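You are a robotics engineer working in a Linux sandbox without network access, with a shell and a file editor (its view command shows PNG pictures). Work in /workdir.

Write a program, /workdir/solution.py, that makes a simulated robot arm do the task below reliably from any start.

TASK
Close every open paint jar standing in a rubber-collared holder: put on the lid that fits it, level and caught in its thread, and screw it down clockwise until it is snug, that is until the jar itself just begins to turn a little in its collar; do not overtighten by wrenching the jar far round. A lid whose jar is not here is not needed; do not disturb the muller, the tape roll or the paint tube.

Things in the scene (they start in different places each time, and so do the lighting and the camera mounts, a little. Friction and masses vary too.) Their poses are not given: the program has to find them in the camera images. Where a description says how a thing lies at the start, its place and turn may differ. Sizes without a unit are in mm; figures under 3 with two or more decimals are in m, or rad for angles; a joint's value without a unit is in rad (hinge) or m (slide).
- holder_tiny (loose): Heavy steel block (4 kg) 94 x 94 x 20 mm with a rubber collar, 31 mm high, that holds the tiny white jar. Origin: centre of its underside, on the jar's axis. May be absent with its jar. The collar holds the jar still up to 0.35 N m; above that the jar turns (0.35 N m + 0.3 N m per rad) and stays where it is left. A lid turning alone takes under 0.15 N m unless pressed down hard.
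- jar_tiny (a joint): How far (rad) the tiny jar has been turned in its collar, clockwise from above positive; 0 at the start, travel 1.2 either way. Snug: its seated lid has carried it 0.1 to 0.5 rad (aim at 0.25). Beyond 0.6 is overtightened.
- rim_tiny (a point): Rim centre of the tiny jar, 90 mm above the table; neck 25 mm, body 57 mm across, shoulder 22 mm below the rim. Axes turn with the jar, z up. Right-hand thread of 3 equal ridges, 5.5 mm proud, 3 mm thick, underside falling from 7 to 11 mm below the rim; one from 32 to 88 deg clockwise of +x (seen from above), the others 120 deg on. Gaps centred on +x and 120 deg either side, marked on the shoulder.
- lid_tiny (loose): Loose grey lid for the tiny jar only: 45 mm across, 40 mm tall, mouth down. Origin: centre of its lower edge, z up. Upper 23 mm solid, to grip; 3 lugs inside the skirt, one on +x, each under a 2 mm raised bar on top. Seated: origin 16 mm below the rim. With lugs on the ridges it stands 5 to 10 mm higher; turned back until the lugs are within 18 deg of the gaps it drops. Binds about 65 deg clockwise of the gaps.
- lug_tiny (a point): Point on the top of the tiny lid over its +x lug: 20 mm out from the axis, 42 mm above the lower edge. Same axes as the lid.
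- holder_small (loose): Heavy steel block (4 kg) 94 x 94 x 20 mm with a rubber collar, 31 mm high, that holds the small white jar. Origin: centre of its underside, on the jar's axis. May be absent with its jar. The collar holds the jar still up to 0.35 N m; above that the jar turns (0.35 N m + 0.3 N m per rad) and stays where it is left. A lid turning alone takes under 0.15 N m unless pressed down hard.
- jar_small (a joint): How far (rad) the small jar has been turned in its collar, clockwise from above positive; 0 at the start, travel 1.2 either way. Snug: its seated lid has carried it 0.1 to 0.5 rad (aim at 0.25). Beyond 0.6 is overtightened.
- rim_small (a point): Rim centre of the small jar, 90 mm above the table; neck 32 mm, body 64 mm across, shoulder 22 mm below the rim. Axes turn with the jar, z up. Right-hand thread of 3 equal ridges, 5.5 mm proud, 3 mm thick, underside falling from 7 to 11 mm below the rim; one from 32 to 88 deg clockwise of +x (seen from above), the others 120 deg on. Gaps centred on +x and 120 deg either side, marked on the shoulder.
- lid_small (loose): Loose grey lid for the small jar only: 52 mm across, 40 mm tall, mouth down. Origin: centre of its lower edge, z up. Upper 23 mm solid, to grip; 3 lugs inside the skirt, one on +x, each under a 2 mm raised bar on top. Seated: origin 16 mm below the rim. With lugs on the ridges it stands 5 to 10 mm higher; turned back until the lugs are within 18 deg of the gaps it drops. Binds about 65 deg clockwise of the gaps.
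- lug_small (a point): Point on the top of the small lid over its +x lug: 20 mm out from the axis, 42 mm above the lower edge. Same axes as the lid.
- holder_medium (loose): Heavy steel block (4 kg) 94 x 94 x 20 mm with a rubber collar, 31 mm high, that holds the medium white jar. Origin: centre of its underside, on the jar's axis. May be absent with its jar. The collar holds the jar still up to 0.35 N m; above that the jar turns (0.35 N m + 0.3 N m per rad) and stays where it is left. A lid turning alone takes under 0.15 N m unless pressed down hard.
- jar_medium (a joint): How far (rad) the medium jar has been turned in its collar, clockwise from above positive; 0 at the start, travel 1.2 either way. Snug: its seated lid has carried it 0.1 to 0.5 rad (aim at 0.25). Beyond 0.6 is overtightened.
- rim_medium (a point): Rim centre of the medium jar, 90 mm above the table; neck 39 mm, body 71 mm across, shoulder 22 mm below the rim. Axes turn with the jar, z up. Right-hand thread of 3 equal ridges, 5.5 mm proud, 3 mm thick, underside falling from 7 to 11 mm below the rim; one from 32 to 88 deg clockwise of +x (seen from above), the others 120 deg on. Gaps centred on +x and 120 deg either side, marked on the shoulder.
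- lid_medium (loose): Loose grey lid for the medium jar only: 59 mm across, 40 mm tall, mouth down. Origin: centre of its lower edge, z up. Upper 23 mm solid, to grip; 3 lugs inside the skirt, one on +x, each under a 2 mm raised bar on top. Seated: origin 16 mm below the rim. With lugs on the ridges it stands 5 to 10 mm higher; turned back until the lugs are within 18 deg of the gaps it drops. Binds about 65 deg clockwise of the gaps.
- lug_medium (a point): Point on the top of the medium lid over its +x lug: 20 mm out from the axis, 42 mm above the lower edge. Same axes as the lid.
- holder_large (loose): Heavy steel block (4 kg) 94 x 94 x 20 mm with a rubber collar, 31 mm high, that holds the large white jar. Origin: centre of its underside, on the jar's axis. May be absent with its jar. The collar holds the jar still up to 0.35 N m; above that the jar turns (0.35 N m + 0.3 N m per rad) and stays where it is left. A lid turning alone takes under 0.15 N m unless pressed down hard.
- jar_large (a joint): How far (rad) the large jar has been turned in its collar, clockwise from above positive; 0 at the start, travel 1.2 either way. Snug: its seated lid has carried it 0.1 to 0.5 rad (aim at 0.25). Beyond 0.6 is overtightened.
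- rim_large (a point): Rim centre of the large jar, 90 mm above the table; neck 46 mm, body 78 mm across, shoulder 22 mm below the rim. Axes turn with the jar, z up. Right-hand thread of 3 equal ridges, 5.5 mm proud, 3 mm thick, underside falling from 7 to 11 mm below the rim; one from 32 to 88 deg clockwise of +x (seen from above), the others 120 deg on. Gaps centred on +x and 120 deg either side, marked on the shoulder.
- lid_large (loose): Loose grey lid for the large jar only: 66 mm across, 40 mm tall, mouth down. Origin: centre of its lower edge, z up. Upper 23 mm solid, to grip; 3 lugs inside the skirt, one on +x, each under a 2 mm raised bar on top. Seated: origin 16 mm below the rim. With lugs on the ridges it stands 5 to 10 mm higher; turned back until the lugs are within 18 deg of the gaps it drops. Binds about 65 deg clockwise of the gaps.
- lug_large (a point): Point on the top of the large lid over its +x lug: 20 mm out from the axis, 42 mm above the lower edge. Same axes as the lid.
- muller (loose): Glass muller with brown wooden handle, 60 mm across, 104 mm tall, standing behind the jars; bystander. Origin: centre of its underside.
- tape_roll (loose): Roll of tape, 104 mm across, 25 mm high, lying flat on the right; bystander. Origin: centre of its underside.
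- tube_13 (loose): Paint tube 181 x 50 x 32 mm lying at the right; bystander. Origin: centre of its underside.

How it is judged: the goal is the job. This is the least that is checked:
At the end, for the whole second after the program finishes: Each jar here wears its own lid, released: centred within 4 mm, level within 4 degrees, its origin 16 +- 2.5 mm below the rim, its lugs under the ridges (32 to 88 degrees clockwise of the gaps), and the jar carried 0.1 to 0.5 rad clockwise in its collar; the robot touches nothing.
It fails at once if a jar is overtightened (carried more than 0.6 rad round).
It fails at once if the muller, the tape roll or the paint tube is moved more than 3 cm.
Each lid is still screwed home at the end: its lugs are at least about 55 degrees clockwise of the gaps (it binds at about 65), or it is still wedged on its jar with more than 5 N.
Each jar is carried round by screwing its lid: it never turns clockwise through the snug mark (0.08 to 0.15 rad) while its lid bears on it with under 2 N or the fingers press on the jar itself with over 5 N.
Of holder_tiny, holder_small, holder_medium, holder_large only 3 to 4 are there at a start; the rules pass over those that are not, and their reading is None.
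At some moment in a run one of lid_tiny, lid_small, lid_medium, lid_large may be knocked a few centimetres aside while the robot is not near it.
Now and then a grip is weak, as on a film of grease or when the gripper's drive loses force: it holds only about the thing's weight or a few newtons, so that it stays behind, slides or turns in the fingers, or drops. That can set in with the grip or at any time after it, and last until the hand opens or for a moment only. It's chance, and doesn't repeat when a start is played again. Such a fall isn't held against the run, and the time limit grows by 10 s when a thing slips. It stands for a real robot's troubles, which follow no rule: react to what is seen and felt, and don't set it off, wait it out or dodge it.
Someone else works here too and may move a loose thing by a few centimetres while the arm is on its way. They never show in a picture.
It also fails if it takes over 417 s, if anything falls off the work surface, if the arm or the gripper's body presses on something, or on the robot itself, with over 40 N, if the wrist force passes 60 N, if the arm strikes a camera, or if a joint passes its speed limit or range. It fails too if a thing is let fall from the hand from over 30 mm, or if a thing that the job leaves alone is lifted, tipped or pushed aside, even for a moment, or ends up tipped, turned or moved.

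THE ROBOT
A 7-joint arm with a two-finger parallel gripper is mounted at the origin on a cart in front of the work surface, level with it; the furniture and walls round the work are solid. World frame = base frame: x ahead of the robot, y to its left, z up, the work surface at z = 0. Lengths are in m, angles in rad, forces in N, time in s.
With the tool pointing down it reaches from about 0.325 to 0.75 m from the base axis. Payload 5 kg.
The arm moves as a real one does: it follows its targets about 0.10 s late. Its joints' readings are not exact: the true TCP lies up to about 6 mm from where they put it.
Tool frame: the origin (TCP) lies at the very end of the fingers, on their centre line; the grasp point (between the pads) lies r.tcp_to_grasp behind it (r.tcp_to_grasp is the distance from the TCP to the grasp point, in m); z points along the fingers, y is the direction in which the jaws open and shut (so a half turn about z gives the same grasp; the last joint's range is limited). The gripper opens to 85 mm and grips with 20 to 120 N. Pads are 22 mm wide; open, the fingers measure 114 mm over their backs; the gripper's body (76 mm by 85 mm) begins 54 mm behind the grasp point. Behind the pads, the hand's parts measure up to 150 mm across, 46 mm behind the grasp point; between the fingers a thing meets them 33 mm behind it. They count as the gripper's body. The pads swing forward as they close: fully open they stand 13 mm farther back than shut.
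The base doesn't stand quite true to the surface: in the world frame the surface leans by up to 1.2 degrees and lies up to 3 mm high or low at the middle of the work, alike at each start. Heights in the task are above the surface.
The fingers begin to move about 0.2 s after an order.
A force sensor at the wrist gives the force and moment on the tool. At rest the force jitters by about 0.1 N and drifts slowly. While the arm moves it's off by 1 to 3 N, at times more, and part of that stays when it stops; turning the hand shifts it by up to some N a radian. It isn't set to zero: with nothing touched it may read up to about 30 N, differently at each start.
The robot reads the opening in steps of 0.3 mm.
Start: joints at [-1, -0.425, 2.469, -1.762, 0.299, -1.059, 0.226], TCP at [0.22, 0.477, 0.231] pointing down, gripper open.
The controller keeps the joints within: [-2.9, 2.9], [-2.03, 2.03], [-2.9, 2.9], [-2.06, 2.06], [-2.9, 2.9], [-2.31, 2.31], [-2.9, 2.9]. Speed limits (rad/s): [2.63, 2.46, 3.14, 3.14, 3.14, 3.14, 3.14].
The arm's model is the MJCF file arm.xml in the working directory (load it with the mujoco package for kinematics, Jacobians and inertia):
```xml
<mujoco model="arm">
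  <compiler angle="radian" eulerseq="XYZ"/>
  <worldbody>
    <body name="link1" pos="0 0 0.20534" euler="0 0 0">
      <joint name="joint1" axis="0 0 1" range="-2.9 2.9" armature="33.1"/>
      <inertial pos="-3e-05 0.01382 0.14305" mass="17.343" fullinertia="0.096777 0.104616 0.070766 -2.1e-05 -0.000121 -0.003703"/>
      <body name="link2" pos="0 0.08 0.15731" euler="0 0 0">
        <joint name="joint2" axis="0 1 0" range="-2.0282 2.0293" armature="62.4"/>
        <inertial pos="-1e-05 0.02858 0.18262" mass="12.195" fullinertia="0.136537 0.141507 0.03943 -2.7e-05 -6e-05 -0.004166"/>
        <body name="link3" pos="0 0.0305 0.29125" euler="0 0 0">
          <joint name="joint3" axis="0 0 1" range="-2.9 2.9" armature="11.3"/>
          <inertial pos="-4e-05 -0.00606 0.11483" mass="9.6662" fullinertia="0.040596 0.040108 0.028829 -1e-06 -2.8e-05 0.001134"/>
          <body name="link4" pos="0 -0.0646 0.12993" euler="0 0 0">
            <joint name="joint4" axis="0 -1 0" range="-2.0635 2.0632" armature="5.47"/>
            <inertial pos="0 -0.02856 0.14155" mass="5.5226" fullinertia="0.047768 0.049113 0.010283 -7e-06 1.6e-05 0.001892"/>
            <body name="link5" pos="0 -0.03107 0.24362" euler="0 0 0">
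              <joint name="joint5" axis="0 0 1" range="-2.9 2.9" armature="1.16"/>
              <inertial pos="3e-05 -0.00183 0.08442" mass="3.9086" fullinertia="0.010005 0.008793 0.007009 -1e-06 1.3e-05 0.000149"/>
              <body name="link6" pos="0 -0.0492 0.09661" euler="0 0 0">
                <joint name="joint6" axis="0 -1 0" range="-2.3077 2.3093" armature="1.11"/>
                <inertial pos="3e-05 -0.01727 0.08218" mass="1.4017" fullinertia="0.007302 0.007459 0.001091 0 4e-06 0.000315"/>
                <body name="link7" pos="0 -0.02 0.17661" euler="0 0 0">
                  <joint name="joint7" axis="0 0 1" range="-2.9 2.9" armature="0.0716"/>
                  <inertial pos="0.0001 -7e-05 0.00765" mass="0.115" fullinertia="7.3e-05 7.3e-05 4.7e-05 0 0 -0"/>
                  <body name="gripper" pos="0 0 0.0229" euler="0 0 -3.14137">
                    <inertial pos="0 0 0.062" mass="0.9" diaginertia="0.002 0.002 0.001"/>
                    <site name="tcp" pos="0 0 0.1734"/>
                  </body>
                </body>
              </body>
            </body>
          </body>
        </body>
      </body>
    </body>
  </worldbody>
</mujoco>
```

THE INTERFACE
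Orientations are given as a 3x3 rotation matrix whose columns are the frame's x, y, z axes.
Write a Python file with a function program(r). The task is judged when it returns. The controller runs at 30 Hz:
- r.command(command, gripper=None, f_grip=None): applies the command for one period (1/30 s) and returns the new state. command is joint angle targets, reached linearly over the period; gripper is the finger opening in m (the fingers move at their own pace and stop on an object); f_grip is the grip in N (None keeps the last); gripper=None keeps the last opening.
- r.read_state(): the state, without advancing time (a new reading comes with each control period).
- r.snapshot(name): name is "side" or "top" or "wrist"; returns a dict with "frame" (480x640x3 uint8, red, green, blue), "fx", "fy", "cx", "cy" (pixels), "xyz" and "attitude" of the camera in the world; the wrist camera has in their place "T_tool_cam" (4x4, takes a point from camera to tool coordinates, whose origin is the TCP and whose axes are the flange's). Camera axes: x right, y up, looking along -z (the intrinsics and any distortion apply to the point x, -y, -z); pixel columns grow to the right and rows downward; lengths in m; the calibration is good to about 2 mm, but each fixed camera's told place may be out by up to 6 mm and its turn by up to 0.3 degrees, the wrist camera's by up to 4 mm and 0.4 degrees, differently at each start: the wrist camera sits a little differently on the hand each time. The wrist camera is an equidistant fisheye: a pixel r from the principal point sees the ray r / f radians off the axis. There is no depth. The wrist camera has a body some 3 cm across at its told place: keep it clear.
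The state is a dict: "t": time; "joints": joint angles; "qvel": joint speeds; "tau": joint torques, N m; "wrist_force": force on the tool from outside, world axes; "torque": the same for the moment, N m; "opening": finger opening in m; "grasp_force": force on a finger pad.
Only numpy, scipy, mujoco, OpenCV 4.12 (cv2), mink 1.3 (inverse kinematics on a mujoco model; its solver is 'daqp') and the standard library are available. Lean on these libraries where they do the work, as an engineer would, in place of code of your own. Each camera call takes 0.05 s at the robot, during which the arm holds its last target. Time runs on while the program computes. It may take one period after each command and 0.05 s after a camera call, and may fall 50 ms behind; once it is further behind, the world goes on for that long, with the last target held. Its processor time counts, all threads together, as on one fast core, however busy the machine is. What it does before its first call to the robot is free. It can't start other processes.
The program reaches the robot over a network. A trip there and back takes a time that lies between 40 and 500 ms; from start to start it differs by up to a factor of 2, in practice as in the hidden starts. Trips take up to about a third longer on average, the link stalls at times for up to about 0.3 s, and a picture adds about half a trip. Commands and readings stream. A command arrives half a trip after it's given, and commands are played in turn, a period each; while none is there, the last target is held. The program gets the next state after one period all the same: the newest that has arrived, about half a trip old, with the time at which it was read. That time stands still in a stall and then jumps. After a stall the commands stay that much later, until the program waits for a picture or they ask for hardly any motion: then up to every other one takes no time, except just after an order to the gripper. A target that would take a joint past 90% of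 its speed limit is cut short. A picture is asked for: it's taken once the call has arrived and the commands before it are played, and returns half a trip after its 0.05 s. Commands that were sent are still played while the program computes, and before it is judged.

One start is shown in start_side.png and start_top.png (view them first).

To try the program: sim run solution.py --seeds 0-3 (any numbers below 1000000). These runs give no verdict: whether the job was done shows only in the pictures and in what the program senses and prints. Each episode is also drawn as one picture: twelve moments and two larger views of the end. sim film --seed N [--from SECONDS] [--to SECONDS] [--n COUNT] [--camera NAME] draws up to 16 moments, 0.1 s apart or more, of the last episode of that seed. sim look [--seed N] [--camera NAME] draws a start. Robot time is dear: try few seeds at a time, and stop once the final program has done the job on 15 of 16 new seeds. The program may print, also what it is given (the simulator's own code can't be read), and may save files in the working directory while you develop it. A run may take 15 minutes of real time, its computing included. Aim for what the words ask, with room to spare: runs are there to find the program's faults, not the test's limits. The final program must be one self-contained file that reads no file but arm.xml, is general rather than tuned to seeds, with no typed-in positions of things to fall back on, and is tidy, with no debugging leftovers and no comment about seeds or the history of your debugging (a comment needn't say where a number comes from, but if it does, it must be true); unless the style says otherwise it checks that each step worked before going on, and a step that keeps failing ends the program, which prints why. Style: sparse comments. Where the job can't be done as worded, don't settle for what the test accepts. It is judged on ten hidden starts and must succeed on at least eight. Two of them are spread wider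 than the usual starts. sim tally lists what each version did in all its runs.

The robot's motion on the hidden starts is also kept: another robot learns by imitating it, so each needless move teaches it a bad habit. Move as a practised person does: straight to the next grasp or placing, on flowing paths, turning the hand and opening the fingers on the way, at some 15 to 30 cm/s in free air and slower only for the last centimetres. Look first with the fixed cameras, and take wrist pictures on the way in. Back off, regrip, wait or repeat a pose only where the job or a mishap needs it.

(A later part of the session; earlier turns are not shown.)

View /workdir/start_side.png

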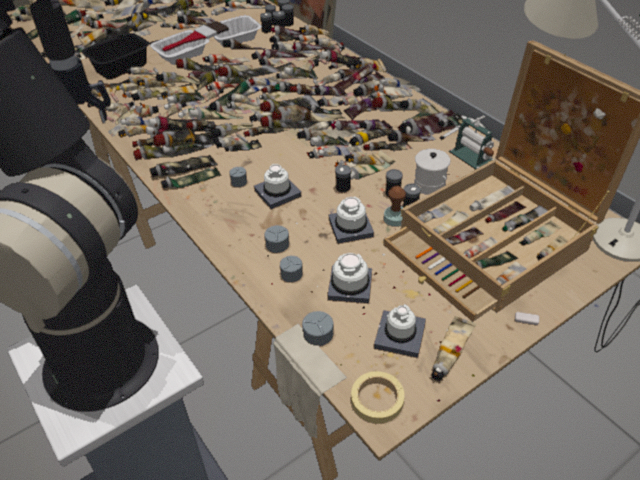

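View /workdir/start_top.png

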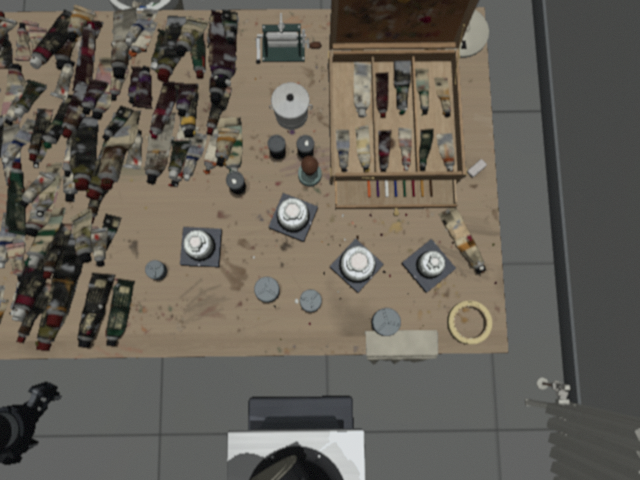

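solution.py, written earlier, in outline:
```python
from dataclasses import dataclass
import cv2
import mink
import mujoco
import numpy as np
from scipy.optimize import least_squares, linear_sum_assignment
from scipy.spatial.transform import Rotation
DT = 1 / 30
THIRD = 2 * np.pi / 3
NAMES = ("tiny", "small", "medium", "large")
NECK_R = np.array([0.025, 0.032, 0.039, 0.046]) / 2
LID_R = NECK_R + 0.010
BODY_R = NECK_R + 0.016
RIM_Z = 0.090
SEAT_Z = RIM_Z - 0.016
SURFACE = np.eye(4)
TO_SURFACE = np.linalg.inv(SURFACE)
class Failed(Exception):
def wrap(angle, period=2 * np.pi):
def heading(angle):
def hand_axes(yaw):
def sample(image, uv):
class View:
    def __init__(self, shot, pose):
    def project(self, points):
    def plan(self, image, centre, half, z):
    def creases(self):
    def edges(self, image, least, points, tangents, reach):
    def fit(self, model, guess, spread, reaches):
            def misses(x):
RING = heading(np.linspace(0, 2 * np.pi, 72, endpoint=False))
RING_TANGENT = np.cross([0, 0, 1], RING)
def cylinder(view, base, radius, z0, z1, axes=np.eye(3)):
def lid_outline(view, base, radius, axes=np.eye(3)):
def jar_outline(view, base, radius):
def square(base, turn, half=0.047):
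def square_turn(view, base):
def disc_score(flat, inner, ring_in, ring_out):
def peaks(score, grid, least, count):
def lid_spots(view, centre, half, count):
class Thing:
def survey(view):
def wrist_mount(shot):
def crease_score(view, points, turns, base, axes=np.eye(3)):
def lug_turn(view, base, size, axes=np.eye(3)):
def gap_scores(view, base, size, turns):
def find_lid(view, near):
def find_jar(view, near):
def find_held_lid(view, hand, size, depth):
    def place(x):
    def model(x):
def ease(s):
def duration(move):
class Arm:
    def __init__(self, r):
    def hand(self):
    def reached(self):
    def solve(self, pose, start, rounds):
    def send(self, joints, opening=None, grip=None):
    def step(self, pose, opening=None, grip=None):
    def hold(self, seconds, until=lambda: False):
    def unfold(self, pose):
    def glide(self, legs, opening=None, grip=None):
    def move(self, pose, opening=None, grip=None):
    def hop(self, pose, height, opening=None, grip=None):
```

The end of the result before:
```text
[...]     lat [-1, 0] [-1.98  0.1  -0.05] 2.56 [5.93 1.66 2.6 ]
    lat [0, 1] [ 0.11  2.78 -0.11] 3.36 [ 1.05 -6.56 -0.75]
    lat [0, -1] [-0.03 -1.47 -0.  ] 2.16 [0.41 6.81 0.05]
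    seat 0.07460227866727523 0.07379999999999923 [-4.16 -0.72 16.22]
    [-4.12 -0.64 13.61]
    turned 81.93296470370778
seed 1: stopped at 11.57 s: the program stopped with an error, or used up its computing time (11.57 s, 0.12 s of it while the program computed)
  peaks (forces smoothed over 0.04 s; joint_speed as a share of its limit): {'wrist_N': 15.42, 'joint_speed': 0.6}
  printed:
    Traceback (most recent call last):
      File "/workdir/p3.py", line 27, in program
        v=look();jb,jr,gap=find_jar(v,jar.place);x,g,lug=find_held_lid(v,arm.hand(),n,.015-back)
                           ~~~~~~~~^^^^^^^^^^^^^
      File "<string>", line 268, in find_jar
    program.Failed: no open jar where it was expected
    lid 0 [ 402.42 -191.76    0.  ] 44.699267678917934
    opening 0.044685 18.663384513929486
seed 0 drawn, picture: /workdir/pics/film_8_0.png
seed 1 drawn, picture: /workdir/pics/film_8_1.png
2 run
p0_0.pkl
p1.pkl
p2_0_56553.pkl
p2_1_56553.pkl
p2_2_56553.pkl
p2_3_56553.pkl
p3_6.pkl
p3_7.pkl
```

```bash
cd /workdir; cat > a10.py <<'E'
from solution import *
import pickle
np.set_printoptions(precision=2,suppress=True,linewidth=200)
log,pics=pickle.load(open('d/p3_6.pkl','rb'))
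for tg in ('close0','seat0','turn0','turn3','open'):
    A=[l for l in log if l[0]==tg];print(tg);y0=A[0][1][3]
    for t,p,q,s in (A[::2] if tg[:4]!='turn' else A[:100:8]+A[100::2]): print(round(s['t'],2),(p[2]*1e3).round(2),(q[2]*1e3).round(2),np.degrees([y0-p[3],y0-q[3]]),s['wrist_force'],s['torque'][2].round(3),round(s['opening'],4),round(s['grasp_force'],1))
l2,p2=pickle.load(open('d/p3_7.pkl','rb'))
I=[p[0]['frame'][...,::-1] for p in (pics[1],pics[2],pics[4],pics[5],*p2)]
cv2.imwrite('m.png',np.vstack([np.hstack(I[:3]),np.hstack(I[3:6])]))
E
python a10.py
```

View /workdir/m.png

```text
close0
5.75 12.41 32.44 [0.   0.05] [-0.46 -2.82 -2.55] -0.078 0.0629 0.0
5.81 12.41 22.23 [0.   0.08] [-1.21 -4.64 -2.86] -0.073 0.0629 0.0
5.88 12.41 13.51 [0.   0.09] [-1.15 -4.23 -2.83] -0.065 0.0629 0.0
5.92 12.41 9.72 [0.  0.1] [-1.62 -3.57 -3.23] -0.067 0.0629 0.0
6.01 12.41 8.66 [0.   0.07] [-1.43 -4.   -2.21] -0.071 0.0629 0.0
6.07 12.41 10.5 [0.   0.06] [-0.39 -4.51 -1.41] -0.066 0.0629 0.0
6.11 12.41 12.32 [0.   0.05] [-0.95 -3.46 -2.01] -0.062 0.0629 0.0
6.2 12.41 15.5 [0.   0.03] [-1.22 -3.76 -1.38] -0.077 0.0629 0.0
6.27 12.41 16.17 [0.   0.02] [-1.15 -4.01 -1.56] -0.076 0.0629 0.0
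6.33 12.41 15.55 [ 0.   -0.01] [-1.34 -3.86 -2.02] -0.067 0.0629 0.0
6.4 12.41 14.33 [ 0.   -0.02] [-1.2  -3.74 -1.46] -0.077 0.0629 0.0
6.46 12.41 13.2 [ 0.   -0.03] [-0.97 -4.05 -2.14] -0.072 0.0626 0.0
6.54 12.41 12.09 [ 0.   -0.03] [-0.75 -3.95 -2.12] -0.072 0.051 0.0
6.6 12.41 11.88 [ 0.   -0.02] [-3.02 -3.37 15.29] -0.089 0.0447 17.9
6.67 12.41 11.95 [ 0.   -0.02] [-4.91  0.09 13.15] -0.052 0.0447 18.2
6.75 12.41 11.99 [ 0.   -0.02] [-5.66  0.4  10.13] -0.046 0.0447 18.6
6.81 12.41 12.0 [ 0.   -0.02] [-5.72  0.46  9.79] -0.055 0.0447 18.7
6.88 12.41 11.99 [ 0.   -0.02] [-5.85  0.45  9.84] -0.044 0.0447 18.7
6.94 12.41 11.99 [ 0.   -0.02] [-5.68  0.44  9.8 ] -0.044 0.0447 18.7
7.01 12.41 12.0 [ 0.   -0.02] [-5.76  0.2   9.88] -0.048 0.0447 18.7
7.06 12.41 12.01 [ 0.   -0.02] [-5.83  0.43  9.82] -0.049 0.0447 18.7
7.12 12.41 12.01 [ 0.   -0.02] [-5.74  0.36 10.  ] -0.052 0.0447 18.7
7.19 12.41 12.01 [ 0.   -0.02] [-6.    0.36  9.96] -0.048 0.0447 18.7
seat0
Traceback (most recent call last):
  File "/workdir/a10.py", line 6, in <module>
    A=[l for l in log if l[0]==tg];print(tg);y0=A[0][1][3]
                                                ~^^^
IndexError: list index out of range
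```

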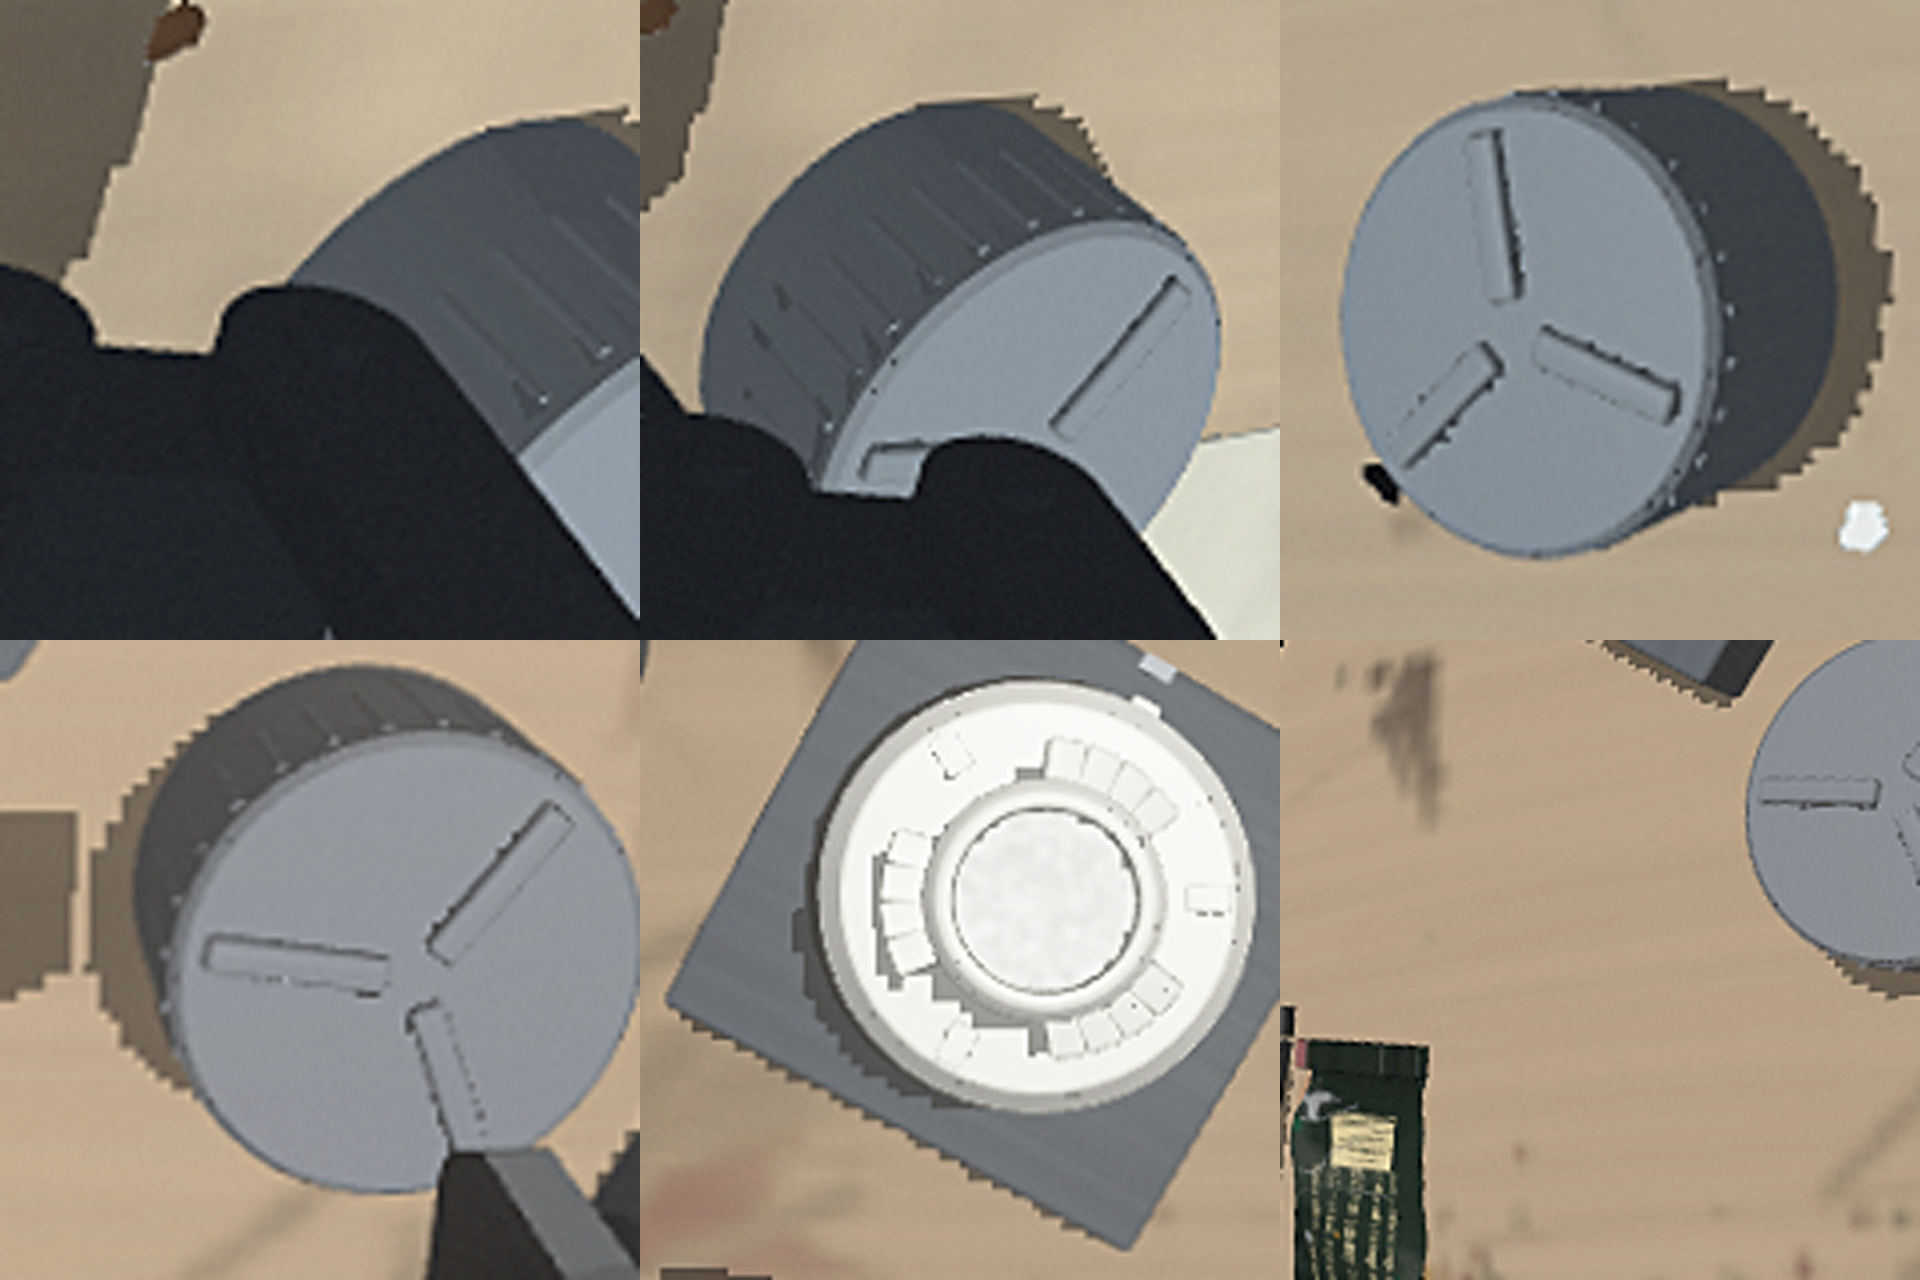

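```bash
cd /workdir; sed -i 's/p3_6/p3_X/; s/p3_7/p3_6/; s/p3_X/p3_7/' a10.py; python a10.py
```

View /workdir/m.png

```text
close0
5.82 12.41 51.82 [ 0.   -0.08] [ 3.86  2.44 -6.64] -0.02 0.0629 0.0
5.88 12.41 40.16 [ 0.   -0.09] [ 4.29  2.2  -6.71] -0.025 0.0629 0.0
6.0 12.41 18.68 [ 0.   -0.06] [ 4.62  3.66 -7.43] -0.025 0.0629 0.0
6.07 12.41 11.72 [ 0.   -0.02] [ 3.67  3.45 -7.86] -0.025 0.0629 0.0
6.13 12.41 8.95 [ 0.   -0.02] [ 3.35  2.8  -8.37] -0.03 0.0629 0.0
6.18 12.41 9.25 [ 0.   -0.01] [ 3.68  2.88 -7.51] -0.029 0.0629 0.0
6.28 12.41 12.37 [ 0. -0.] [ 3.36  2.94 -7.31] -0.026 0.0629 0.0
6.34 12.41 14.67 [0. 0.] [ 3.83  3.05 -6.94] -0.029 0.0629 0.0
6.4 12.41 15.69 [0. 0.] [ 3.99  2.94 -6.99] -0.029 0.0629 0.0
6.46 12.41 15.73 [0. 0.] [ 3.89  2.89 -7.07] -0.023 0.0629 0.0
6.53 12.41 15.0 [ 0. -0.] [ 3.59  2.59 -7.13] -0.03 0.0629 0.0
6.59 12.41 13.86 [ 0. -0.] [ 3.64  2.92 -7.4 ] -0.023 0.0629 0.0
6.66 12.41 12.83 [ 0. -0.] [ 4.19  3.18 -7.26] -0.02 0.0606 0.0
6.73 12.41 12.16 [0.   0.01] [ 3.87  3.06 -7.35] -0.027 0.05 0.0
6.77 12.41 12.05 [0.   0.01] [2.24 2.6  8.63] 0.019 0.045 18.1
6.83 12.41 12.13 [ 0. -0.] [0.79 5.16 8.72] 0.029 0.0447 18.0
6.93 12.41 12.15 [ 0. -0.] [-0.12  4.25  4.34] 0.026 0.0447 18.7
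7.0 12.41 12.16 [ 0. -0.] [-0.16  4.43  4.31] 0.025 0.0447 18.7
7.07 12.41 12.15 [ 0. -0.] [-0.13  4.21  4.31] 0.026 0.0447 18.7
7.12 12.41 12.16 [ 0. -0.] [-0.19  4.05  4.28] 0.034 0.0447 18.7
7.19 12.41 12.13 [0. 0.] [-0.06  4.22  4.37] 0.035 0.0447 18.7
7.27 12.41 12.16 [0. 0.] [-0.35  4.24  4.23] 0.026 0.0447 18.7
7.34 12.41 12.15 [ 0.   -0.01] [-0.14  4.16  4.26] 0.033 0.0447 18.7
seat0
31.1 88.56 88.78 [ 0.   -0.02] [ 3.78  2.62 -7.59] -0.025 0.0444 21.2
31.18 88.43 88.61 [ 0.   -0.02] [ 3.91  2.69 -7.73] -0.026 0.0444 21.2
31.21 88.29 88.6 [ 0.   -0.03] [ 3.86  2.67 -7.78] -0.026 0.0444 21.2
31.27 88.16 88.58 [ 0.   -0.03] [ 4.08  2.74 -8.  ] -0.028 0.0444 21.2
31.34 88.03 88.56 [ 0.   -0.03] [ 3.91  2.63 -7.77] -0.024 0.0444 21.2
31.41 87.89 88.55 [ 0.   -0.03] [ 3.99  2.75 -7.69] -0.028 0.0444 21.2
31.52 87.76 88.52 [ 0.   -0.03] [ 3.99  2.62 -7.75] -0.022 0.0444 21.2
31.57 87.63 88.45 [ 0.   -0.04] [ 3.83  2.5  -7.73] -0.024 0.0444 21.2
31.65 87.49 88.25 [ 0.   -0.04] [ 3.99  2.6  -7.75] -0.019 0.0444 21.2
31.72 87.36 88.12 [ 0.   -0.03] [ 3.99  2.86 -7.9 ] -0.024 0.0444 21.2
31.77 87.23 87.98 [ 0.   -0.03] [ 3.96  2.91 -7.8 ] -0.025 0.0444 21.2
31.82 87.09 87.87 [ 0.   -0.02] [ 4.16  2.72 -7.58] -0.026 0.0444 21.2
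31.82 86.96 87.87 [ 0.   -0.02] [ 4.16  2.72 -7.58] -0.026 0.0444 21.2
31.82 86.83 87.87 [ 0.   -0.02] [ 4.16  2.72 -7.58] -0.026 0.0444 21.2
32.04 86.69 87.64 [ 0.   -0.02] [ 4.23  2.9  -7.8 ] -0.029 0.0444 21.2
32.11 86.56 87.53 [ 0.   -0.02] [ 4.1   2.72 -7.78] -0.029 0.0444 21.2
32.17 86.43 87.46 [ 0.   -0.01] [ 4.    2.8  -7.55] -0.023 0.0444 21.2
32.22 86.29 87.43 [ 0.   -0.01] [ 4.09  2.72 -7.71] -0.025 0.0444 21.2
32.27 86.16 87.33 [ 0. -0.] [ 3.95  2.68 -7.81] -0.027 0.0444 21.2
32.34 86.03 87.11 [ 0.   -0.01] [ 4.09  2.68 -7.78] -0.023 0.0444 21.2
32.45 85.89 86.67 [ 0. -0.] [ 3.98  2.84 -7.95] -0.024 0.0444 21.2
32.5 85.76 86.52 [0. 0.] [ 3.87  3.14 -7.79] -0.019 0.0444 21.2
32.57 85.63 86.34 [ 0. -0.] [ 3.92  2.86 -6.68] -0.027 0.0444 21.3
32.65 85.49 86.26 [0. 0.] [ 3.76  2.94 -5.  ] -0.022 0.0444 21.4
32.71 85.43 86.25 [0. 0.] [ 3.49  3.45 -4.02] -0.027 0.0444 21.5
32.77 85.43 86.21 [0. 0.] [ 3.29  3.62 -2.33] -0.018 0.0444 21.7
32.85 85.43 86.14 [0. 0.] [ 2.51  3.89 -0.23] -0.018 0.0444 21.9
32.9 85.43 86.08 [0. 0.] [2.31 4.51 1.69] -0.016 0.0444 22.0
32.94 85.43 86.06 [0. 0.] [1.84 4.88 3.26] -0.014 0.0444 22.2
33.05 85.43 85.93 [0.   0.01] [1.34 5.9  7.21] -0.009 0.0444 22.6
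33.12 85.43 85.93 [0. 0.] [1.27 6.03 7.41] -0.005 0.0444 22.7
33.12 85.43 85.92 [0. 0.] [1.11 6.04 7.37] -0.012 0.0444 22.7
33.19 85.43 85.91 [0. 0.] [1.34 5.95 7.45] -0.007 0.0444 22.7
33.31 85.43 85.9 [ 0. -0.] [1.23 6.   7.33] -0.012 0.0444 22.7
33.37 85.5 85.9 [0. 0.] [1.15 5.85 7.41] -0.015 0.0444 22.7
33.43 85.7 85.88 [0. 0.] [1.34 5.86 7.5 ] -0.012 0.0444 22.7
33.49 85.97 85.91 [0. 0.] [1.19 6.   7.42] -0.007 0.0444 22.7
33.58 86.23 85.92 [0. 0.] [ 0.29  7.   12.03] -0.007 0.044 38.6
33.64 86.4 85.91 [0.   0.01] [ 0.89  6.61 12.22] -0.004 0.044 38.6
33.7 86.46 85.93 [0.   0.01] [ 0.95  6.72 12.28] -0.004 0.044 38.6
33.75 86.46 85.94 [0. 0.] [ 0.88  6.59 12.21] -0.007 0.044 38.6
33.77 86.46 85.96 [0.   0.01] [ 0.87  6.71 12.13] -0.007 0.044 38.6
33.83 86.46 85.94 [0.   0.01] [ 0.91  6.71 12.11] -0.009 0.044 38.6
33.98 86.46 86.03 [0.   0.01] [1.04 6.06 6.27] -0.01 0.044 38.7
34.04 86.46 86.09 [0.   0.01] [1.58 5.86 4.33] -0.012 0.044 39.0
34.11 86.46 86.13 [0.   0.01] [1.45 5.99 4.15] -0.016 0.044 39.0
34.17 86.46 86.1 [0.   0.01] [1.62 5.86 4.32] -0.011 0.044 39.0
34.23 86.46 86.11 [0.   0.01] [1.72 5.73 4.14] -0.009 0.044 39.0
34.28 86.46 86.09 [0.   0.01] [1.61 5.89 4.28] -0.007 0.044 39.0
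turn0
34.33 86.46 86.1 [ 0.   -0.56] [1.7  5.89 4.02] -0.017 0.044 39.0
34.65 86.46 86.12 [ 4.58 -0.57] [1.68 5.72 4.19] -0.008 0.044 39.0
34.9 86.46 86.36 [9.17 1.16] [ 3.85  4.2  -5.35] -0.018 0.044 40.4
35.18 86.46 86.26 [13.75  5.94] [ 2.5  -0.24  0.13] -0.009 0.044 41.0
35.44 86.46 86.32 [18.33 10.38] [ 3.38  0.93 -2.41] -0.002 0.044 40.9
35.68 86.46 86.39 [22.92 14.54] [ 3.97  1.13 -3.33] -0.006 0.044 40.9
35.98 86.46 86.42 [27.5 19.7] [ 4.05  1.79 -3.47] -0.004 0.044 40.8
36.24 86.46 86.43 [32.09 24.14] [ 3.86  1.81 -4.77] 0.003 0.044 40.7
36.52 86.46 86.42 [36.67 28.86] [ 4.33  1.58 -5.23] 0.003 0.044 40.7
36.78 86.46 86.45 [41.25 33.45] [ 3.53  1.71 -4.98] 0.006 0.044 40.7
37.04 86.46 86.45 [45.84 37.89] [ 3.97  0.8  -5.49] 0.01 0.044 40.6
37.29 86.46 86.47 [50.42 42.19] [ 3.72  0.9  -5.14] 0.001 0.044 40.6
37.58 86.46 86.48 [55.  47.2] [ 3.59  0.84 -5.57] 0.005 0.044 40.6
37.71 86.46 86.46 [57.3  49.35] [ 3.42  0.93 -5.02] 0.006 0.044 40.6
37.77 86.46 86.49 [58.44 50.5 ] [ 3.1   0.66 -4.9 ] 0.009 0.044 40.6
37.85 86.46 86.46 [59.59 51.78] [ 3.06  0.86 -4.76] 0.011 0.044 40.6
37.9 86.46 86.46 [60.73 52.64] [ 2.95  0.64 -4.3 ] 0.007 0.044 40.6
37.97 86.46 86.45 [61.88 53.79] [ 3.45  1.17 -5.47] 0.02 0.044 40.6
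38.03 86.46 86.49 [63.03 54.94] [ 3.07  1.54 -5.43] 0.021 0.044 40.6
38.1 86.46 86.46 [64.17 56.08] [ 3.92  0.94 -5.31] 0.028 0.044 40.6
38.17 86.46 86.42 [65.32 57.23] [ 3.82  0.97 -6.16] 0.044 0.044 40.6
38.25 86.46 86.41 [66.46 58.65] [ 4.14  0.52 -6.85] 0.068 0.044 40.6
38.32 86.46 86.39 [67.61 59.79] [ 4.92  1.56 -7.34] 0.099 0.044 40.7
38.38 86.46 86.4 [68.75 60.94] [ 4.86  0.81 -7.7 ] 0.13 0.044 40.8
38.45 86.46 86.35 [69.9  62.08] [ 5.11  1.11 -9.13] 0.163 0.044 40.9
38.51 86.46 86.36 [71.05 63.08] [ 4.97  0.91 -9.68] 0.195 0.044 41.0
38.57 86.46 86.31 [72.19 64.08] [  5.32   1.55 -10.3 ] 0.232 0.044 41.1
38.62 86.46 86.32 [73.34 64.93] [  5.1    1.08 -11.53] 0.25 0.044 41.2
38.68 86.46 86.3 [74.48 66.08] [  6.15   1.43 -12.43] 0.302 0.044 41.4
38.77 86.46 86.28 [75.63 67.65] [  6.77   1.18 -13.4 ] 0.369 0.044 41.5
38.81 86.46 86.25 [76.78 68.22] [  6.54   1.06 -13.67] 0.371 0.044 41.5
38.81 86.46 86.25 [77.92 68.22] [  6.54   1.06 -13.67] 0.371 0.044 41.5
38.93 86.46 86.26 [79.07 70.37] [  7.01   1.8  -13.94] 0.391 0.044 41.6
38.99 86.46 86.25 [80.21 71.37] [  6.04   2.32 -14.19] 0.396 0.044 41.7
39.07 86.46 86.26 [81.36 72.67] [  5.94   2.13 -15.03] 0.4 0.044 41.8
39.13 86.46 86.25 [82.51 73.82] [  6.39   2.19 -15.67] 0.403 0.044 41.8
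39.22 86.46 86.28 [83.08 75.25] [  6.1    2.51 -15.93] 0.412 0.044 41.9
39.28 86.46 86.26 [83.08 76.4 ] [  6.25   1.51 -16.04] 0.404 0.044 41.9
39.35 86.46 86.26 [83.08 77.55] [  5.71   2.06 -16.7 ] 0.425 0.044 42.0
39.45 86.46 86.27 [83.08 79.27] [  5.75   1.57 -16.59] 0.431 0.044 42.1
39.5 86.46 86.29 [83.08 80.13] [  5.73   1.94 -17.31] 0.433 0.044 42.1
39.57 86.46 86.28 [83.08 81.28] [  6.32   2.45 -17.51] 0.444 0.044 42.1
39.62 86.46 86.26 [83.08 82.26] [  7.22   2.83 -17.07] 0.448 0.044 42.1
39.72 86.46 86.29 [83.08 82.93] [  6.06   2.55 -17.67] 0.441 0.044 42.2
39.78 86.46 86.29 [83.08 83.05] [  5.89   2.5  -17.69] 0.443 0.044 42.2
39.85 86.46 86.29 [83.08 83.07] [  6.06   2.57 -17.56] 0.439 0.044 42.2
39.89 86.46 86.28 [83.08 83.08] [  5.95   2.64 -17.56] 0.447 0.044 42.2
turn3
74.88 81.35 81.03 [ 0.   -0.57] [-0.26  2.46  5.28] -0.034 0.0652 40.9
75.12 81.35 81.0 [ 4.58 -0.57] [-0.32  2.29  5.16] -0.041 0.0652 40.9
75.42 81.35 81.29 [9.17 2.68] [ 4.04  3.74 -3.58] 0.013 0.0649 43.3
75.65 81.35 81.12 [13.75  6.48] [4.21 1.8  3.18] 0.066 0.0649 43.6
75.92 81.35 81.2 [18.33 11.21] [3.42 3.45 0.89] 0.063 0.0649 43.6
76.17 81.35 81.21 [22.92 15.5 ] [3.91 2.83 0.82] 0.064 0.0649 43.6
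76.48 81.35 81.2 [27.5  20.53] [4.01 2.98 0.96] 0.072 0.0649 43.6
76.72 81.35 81.22 [32.09 24.38] [3.42 2.65 0.81] 0.069 0.0649 43.6
76.97 81.35 81.23 [36.67 28.68] [3.49 2.85 0.66] 0.075 0.0649 43.6
77.22 81.35 81.25 [41.25 33.12] [3.86 3.46 1.29] 0.066 0.0649 43.5
77.53 81.35 81.21 [45.84 38.42] [3.81 2.67 0.96] 0.074 0.0649 43.5
77.77 81.35 81.2 [50.42 42.43] [4.   2.06 0.77] 0.075 0.0649 43.5
78.05 81.35 81.23 [55.  47.3] [3.2  1.87 0.94] 0.079 0.0649 43.5
78.19 81.35 81.21 [57.3  49.73] [3.81 2.59 0.58] 0.081 0.0649 43.5
78.26 81.35 81.22 [58.44 50.88] [3.94 2.67 0.58] 0.09 0.0649 43.5
78.33 81.35 81.24 [59.59 52.17] [4.05 2.23 0.4 ] 0.079 0.0649 43.5
78.4 81.35 81.21 [60.73 53.32] [3.91 2.54 1.02] 0.081 0.0649 43.5
78.48 81.35 81.22 [61.88 54.75] [3.61 1.67 0.56] 0.088 0.0649 43.5
78.52 81.35 81.25 [63.03 55.32] [3.44 1.9  0.76] 0.094 0.0649 43.5
78.58 81.35 81.22 [64.17 56.46] [3.81 1.57 0.88] 0.097 0.0649 43.5
78.68 81.35 81.24 [65.32 58.18] [3.48 1.91 0.17] 0.121 0.0649 43.5
78.72 81.35 81.24 [66.46 58.9 ] [3.52 2.08 0.28] 0.138 0.0649 43.5
78.78 81.35 81.21 [67.61 59.89] [3.87 1.63 0.01] 0.172 0.0649 43.5
78.88 81.35 81.18 [68.75 61.46] [ 4.08  1.3  -1.05] 0.242 0.0649 43.4
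78.88 81.35 81.18 [69.9  61.46] [ 4.08  1.3  -1.05] 0.242 0.0649 43.4
78.88 81.35 81.18 [71.05 61.46] [ 4.08  1.3  -1.05] 0.242 0.0649 43.4
78.88 81.35 81.18 [72.19 61.46] [ 4.08  1.3  -1.05] 0.242 0.0649 43.4
79.14 81.35 81.13 [73.34 66.01] [ 4.37  1.5  -2.19] 0.372 0.0649 43.2
79.21 81.35 81.12 [74.48 66.69] [ 4.58  1.28 -2.9 ] 0.368 0.0649 43.3
79.28 81.35 81.15 [75.63 66.91] [ 5.65  0.77 -4.8 ] 0.365 0.0649 43.5
79.34 81.35 81.16 [76.78 67.14] [ 6.51  0.37 -6.14] 0.375 0.0649 43.8
79.4 81.35 81.19 [77.92 67.83] [ 6.82 -0.06 -7.19] 0.379 0.0649 44.1
79.46 81.35 81.19 [79.07 68.71] [ 7.36  0.12 -8.02] 0.383 0.0649 44.3
79.46 81.35 81.19 [80.21 68.71] [ 7.36  0.12 -8.02] 0.383 0.0649 44.3
79.61 81.35 81.22 [81.36 71.25] [ 7.98 -0.48 -9.7 ] 0.4 0.0649 44.7
79.67 81.35 81.26 [81.36 72.39] [  8.22  -0.32 -10.4 ] 0.404 0.0649 44.9
79.74 81.35 81.22 [81.36 73.54] [  7.81  -0.68 -10.17] 0.406 0.0649 45.0
79.81 81.35 81.24 [81.36 74.68] [  8.37  -0.53 -10.27] 0.414 0.0649 45.0
79.88 81.35 81.23 [81.36 75.83] [  8.22  -0.01 -10.45] 0.422 0.0649 45.0
79.92 81.35 81.21 [81.36 76.69] [  8.06   0.13 -10.38] 0.436 0.0649 44.9
80.01 81.35 81.23 [81.36 78.12] [  8.06  -0.17 -11.26] 0.442 0.0649 45.0
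80.08 81.35 81.25 [81.36 79.26] [  8.06  -0.46 -10.63] 0.443 0.0649 45.0
80.13 81.35 81.24 [81.36 80.26] [  8.17  -0.36 -11.2 ] 0.454 0.0649 45.1
80.2 81.35 81.24 [81.36 81.02] [  7.73  -0.22 -11.2 ] 0.442 0.0649 45.1
80.28 81.35 81.23 [81.36 81.29] [  7.89  -0.   -10.92] 0.442 0.0649 45.1
open
39.89 86.46 86.28 [ 0. -0.] [  5.95   2.64 -17.56] 0.447 0.044 42.2
39.96 86.46 86.3 [0.   0.01] [  6.09   2.67 -18.88] 0.44 0.044 42.4
40.02 86.46 86.31 [0. 0.] [  6.11   2.47 -19.24] 0.44 0.044 42.4
40.09 86.46 86.28 [0.   0.01] [  6.17   2.59 -19.24] 0.449 0.044 42.4
40.14 86.46 86.29 [0. 0.] [  6.28   2.45 -19.05] 0.445 0.044 42.4
40.27 86.46 86.31 [0.   0.04] [  5.97   2.46 -19.  ] 0.453 0.044 42.4
40.33 86.46 86.3 [0.   0.04] [  4.17   2.41 -19.29] 0.425 0.044 42.4
40.4 86.46 86.28 [0.   0.03] [  1.67   1.63 -10.57] 0.032 0.0453 2.7
40.49 86.46 86.64 [0.   0.07] [ 2.53  0.94 -7.07] 0.017 0.0583 0.0
40.53 86.46 86.82 [0.   0.08] [ 2.49  0.87 -6.83] 0.013 0.0642 0.0
40.6 86.46 87.05 [0.   0.07] [ 2.46  1.26 -6.88] 0.02 0.0735 0.0
40.66 86.46 87.08 [0.   0.06] [ 2.75  0.93 -6.72] 0.018 0.0814 0.0
40.73 86.46 86.99 [0.   0.05] [ 2.38  1.06 -6.84] 0.019 0.0851 0.0
80.33 81.35 81.25 [-14.46 -14.48] [  7.83  -0.08 -10.94] 0.449 0.0649 45.1
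80.4 81.35 81.23 [-14.46 -14.46] [  8.04  -0.15 -11.09] 0.451 0.0649 45.1
80.52 81.35 81.21 [-14.46 -14.45] [  7.81  -0.26 -10.87] 0.443 0.0649 45.1
80.58 81.35 81.23 [-14.46 -14.45] [  8.02  -0.17 -11.04] 0.442 0.0649 45.1
80.65 81.35 81.21 [-14.46 -14.43] [  7.8    0.15 -10.92] 0.451 0.0649 45.1
80.72 81.35 81.2 [-14.46 -14.37] [ 7.86 -3.43 -9.81] 0.36 0.0649 45.0
80.77 81.35 81.21 [-14.46 -14.38] [ 7.19 -3.18 -9.94] 0.339 0.0649 45.0
80.83 81.35 81.18 [-14.46 -14.32] [ 2.91  0.81 -6.92] 0.008 0.0708 0.0
80.92 81.35 81.1 [-14.46 -14.34] [ 2.68  0.78 -6.89] 0.008 0.0818 0.0
80.99 81.35 81.02 [-14.46 -14.39] [ 2.83  0.64 -6.99] 0.008 0.0851 0.0
81.05 81.35 81.04 [-14.46 -14.43] [ 2.65  0.6  -7.19] 0.006 0.0851 0.0
81.12 81.35 81.1 [-14.46 -14.44] [ 2.58  0.68 -7.05] 0.008 0.0851 0.0
```

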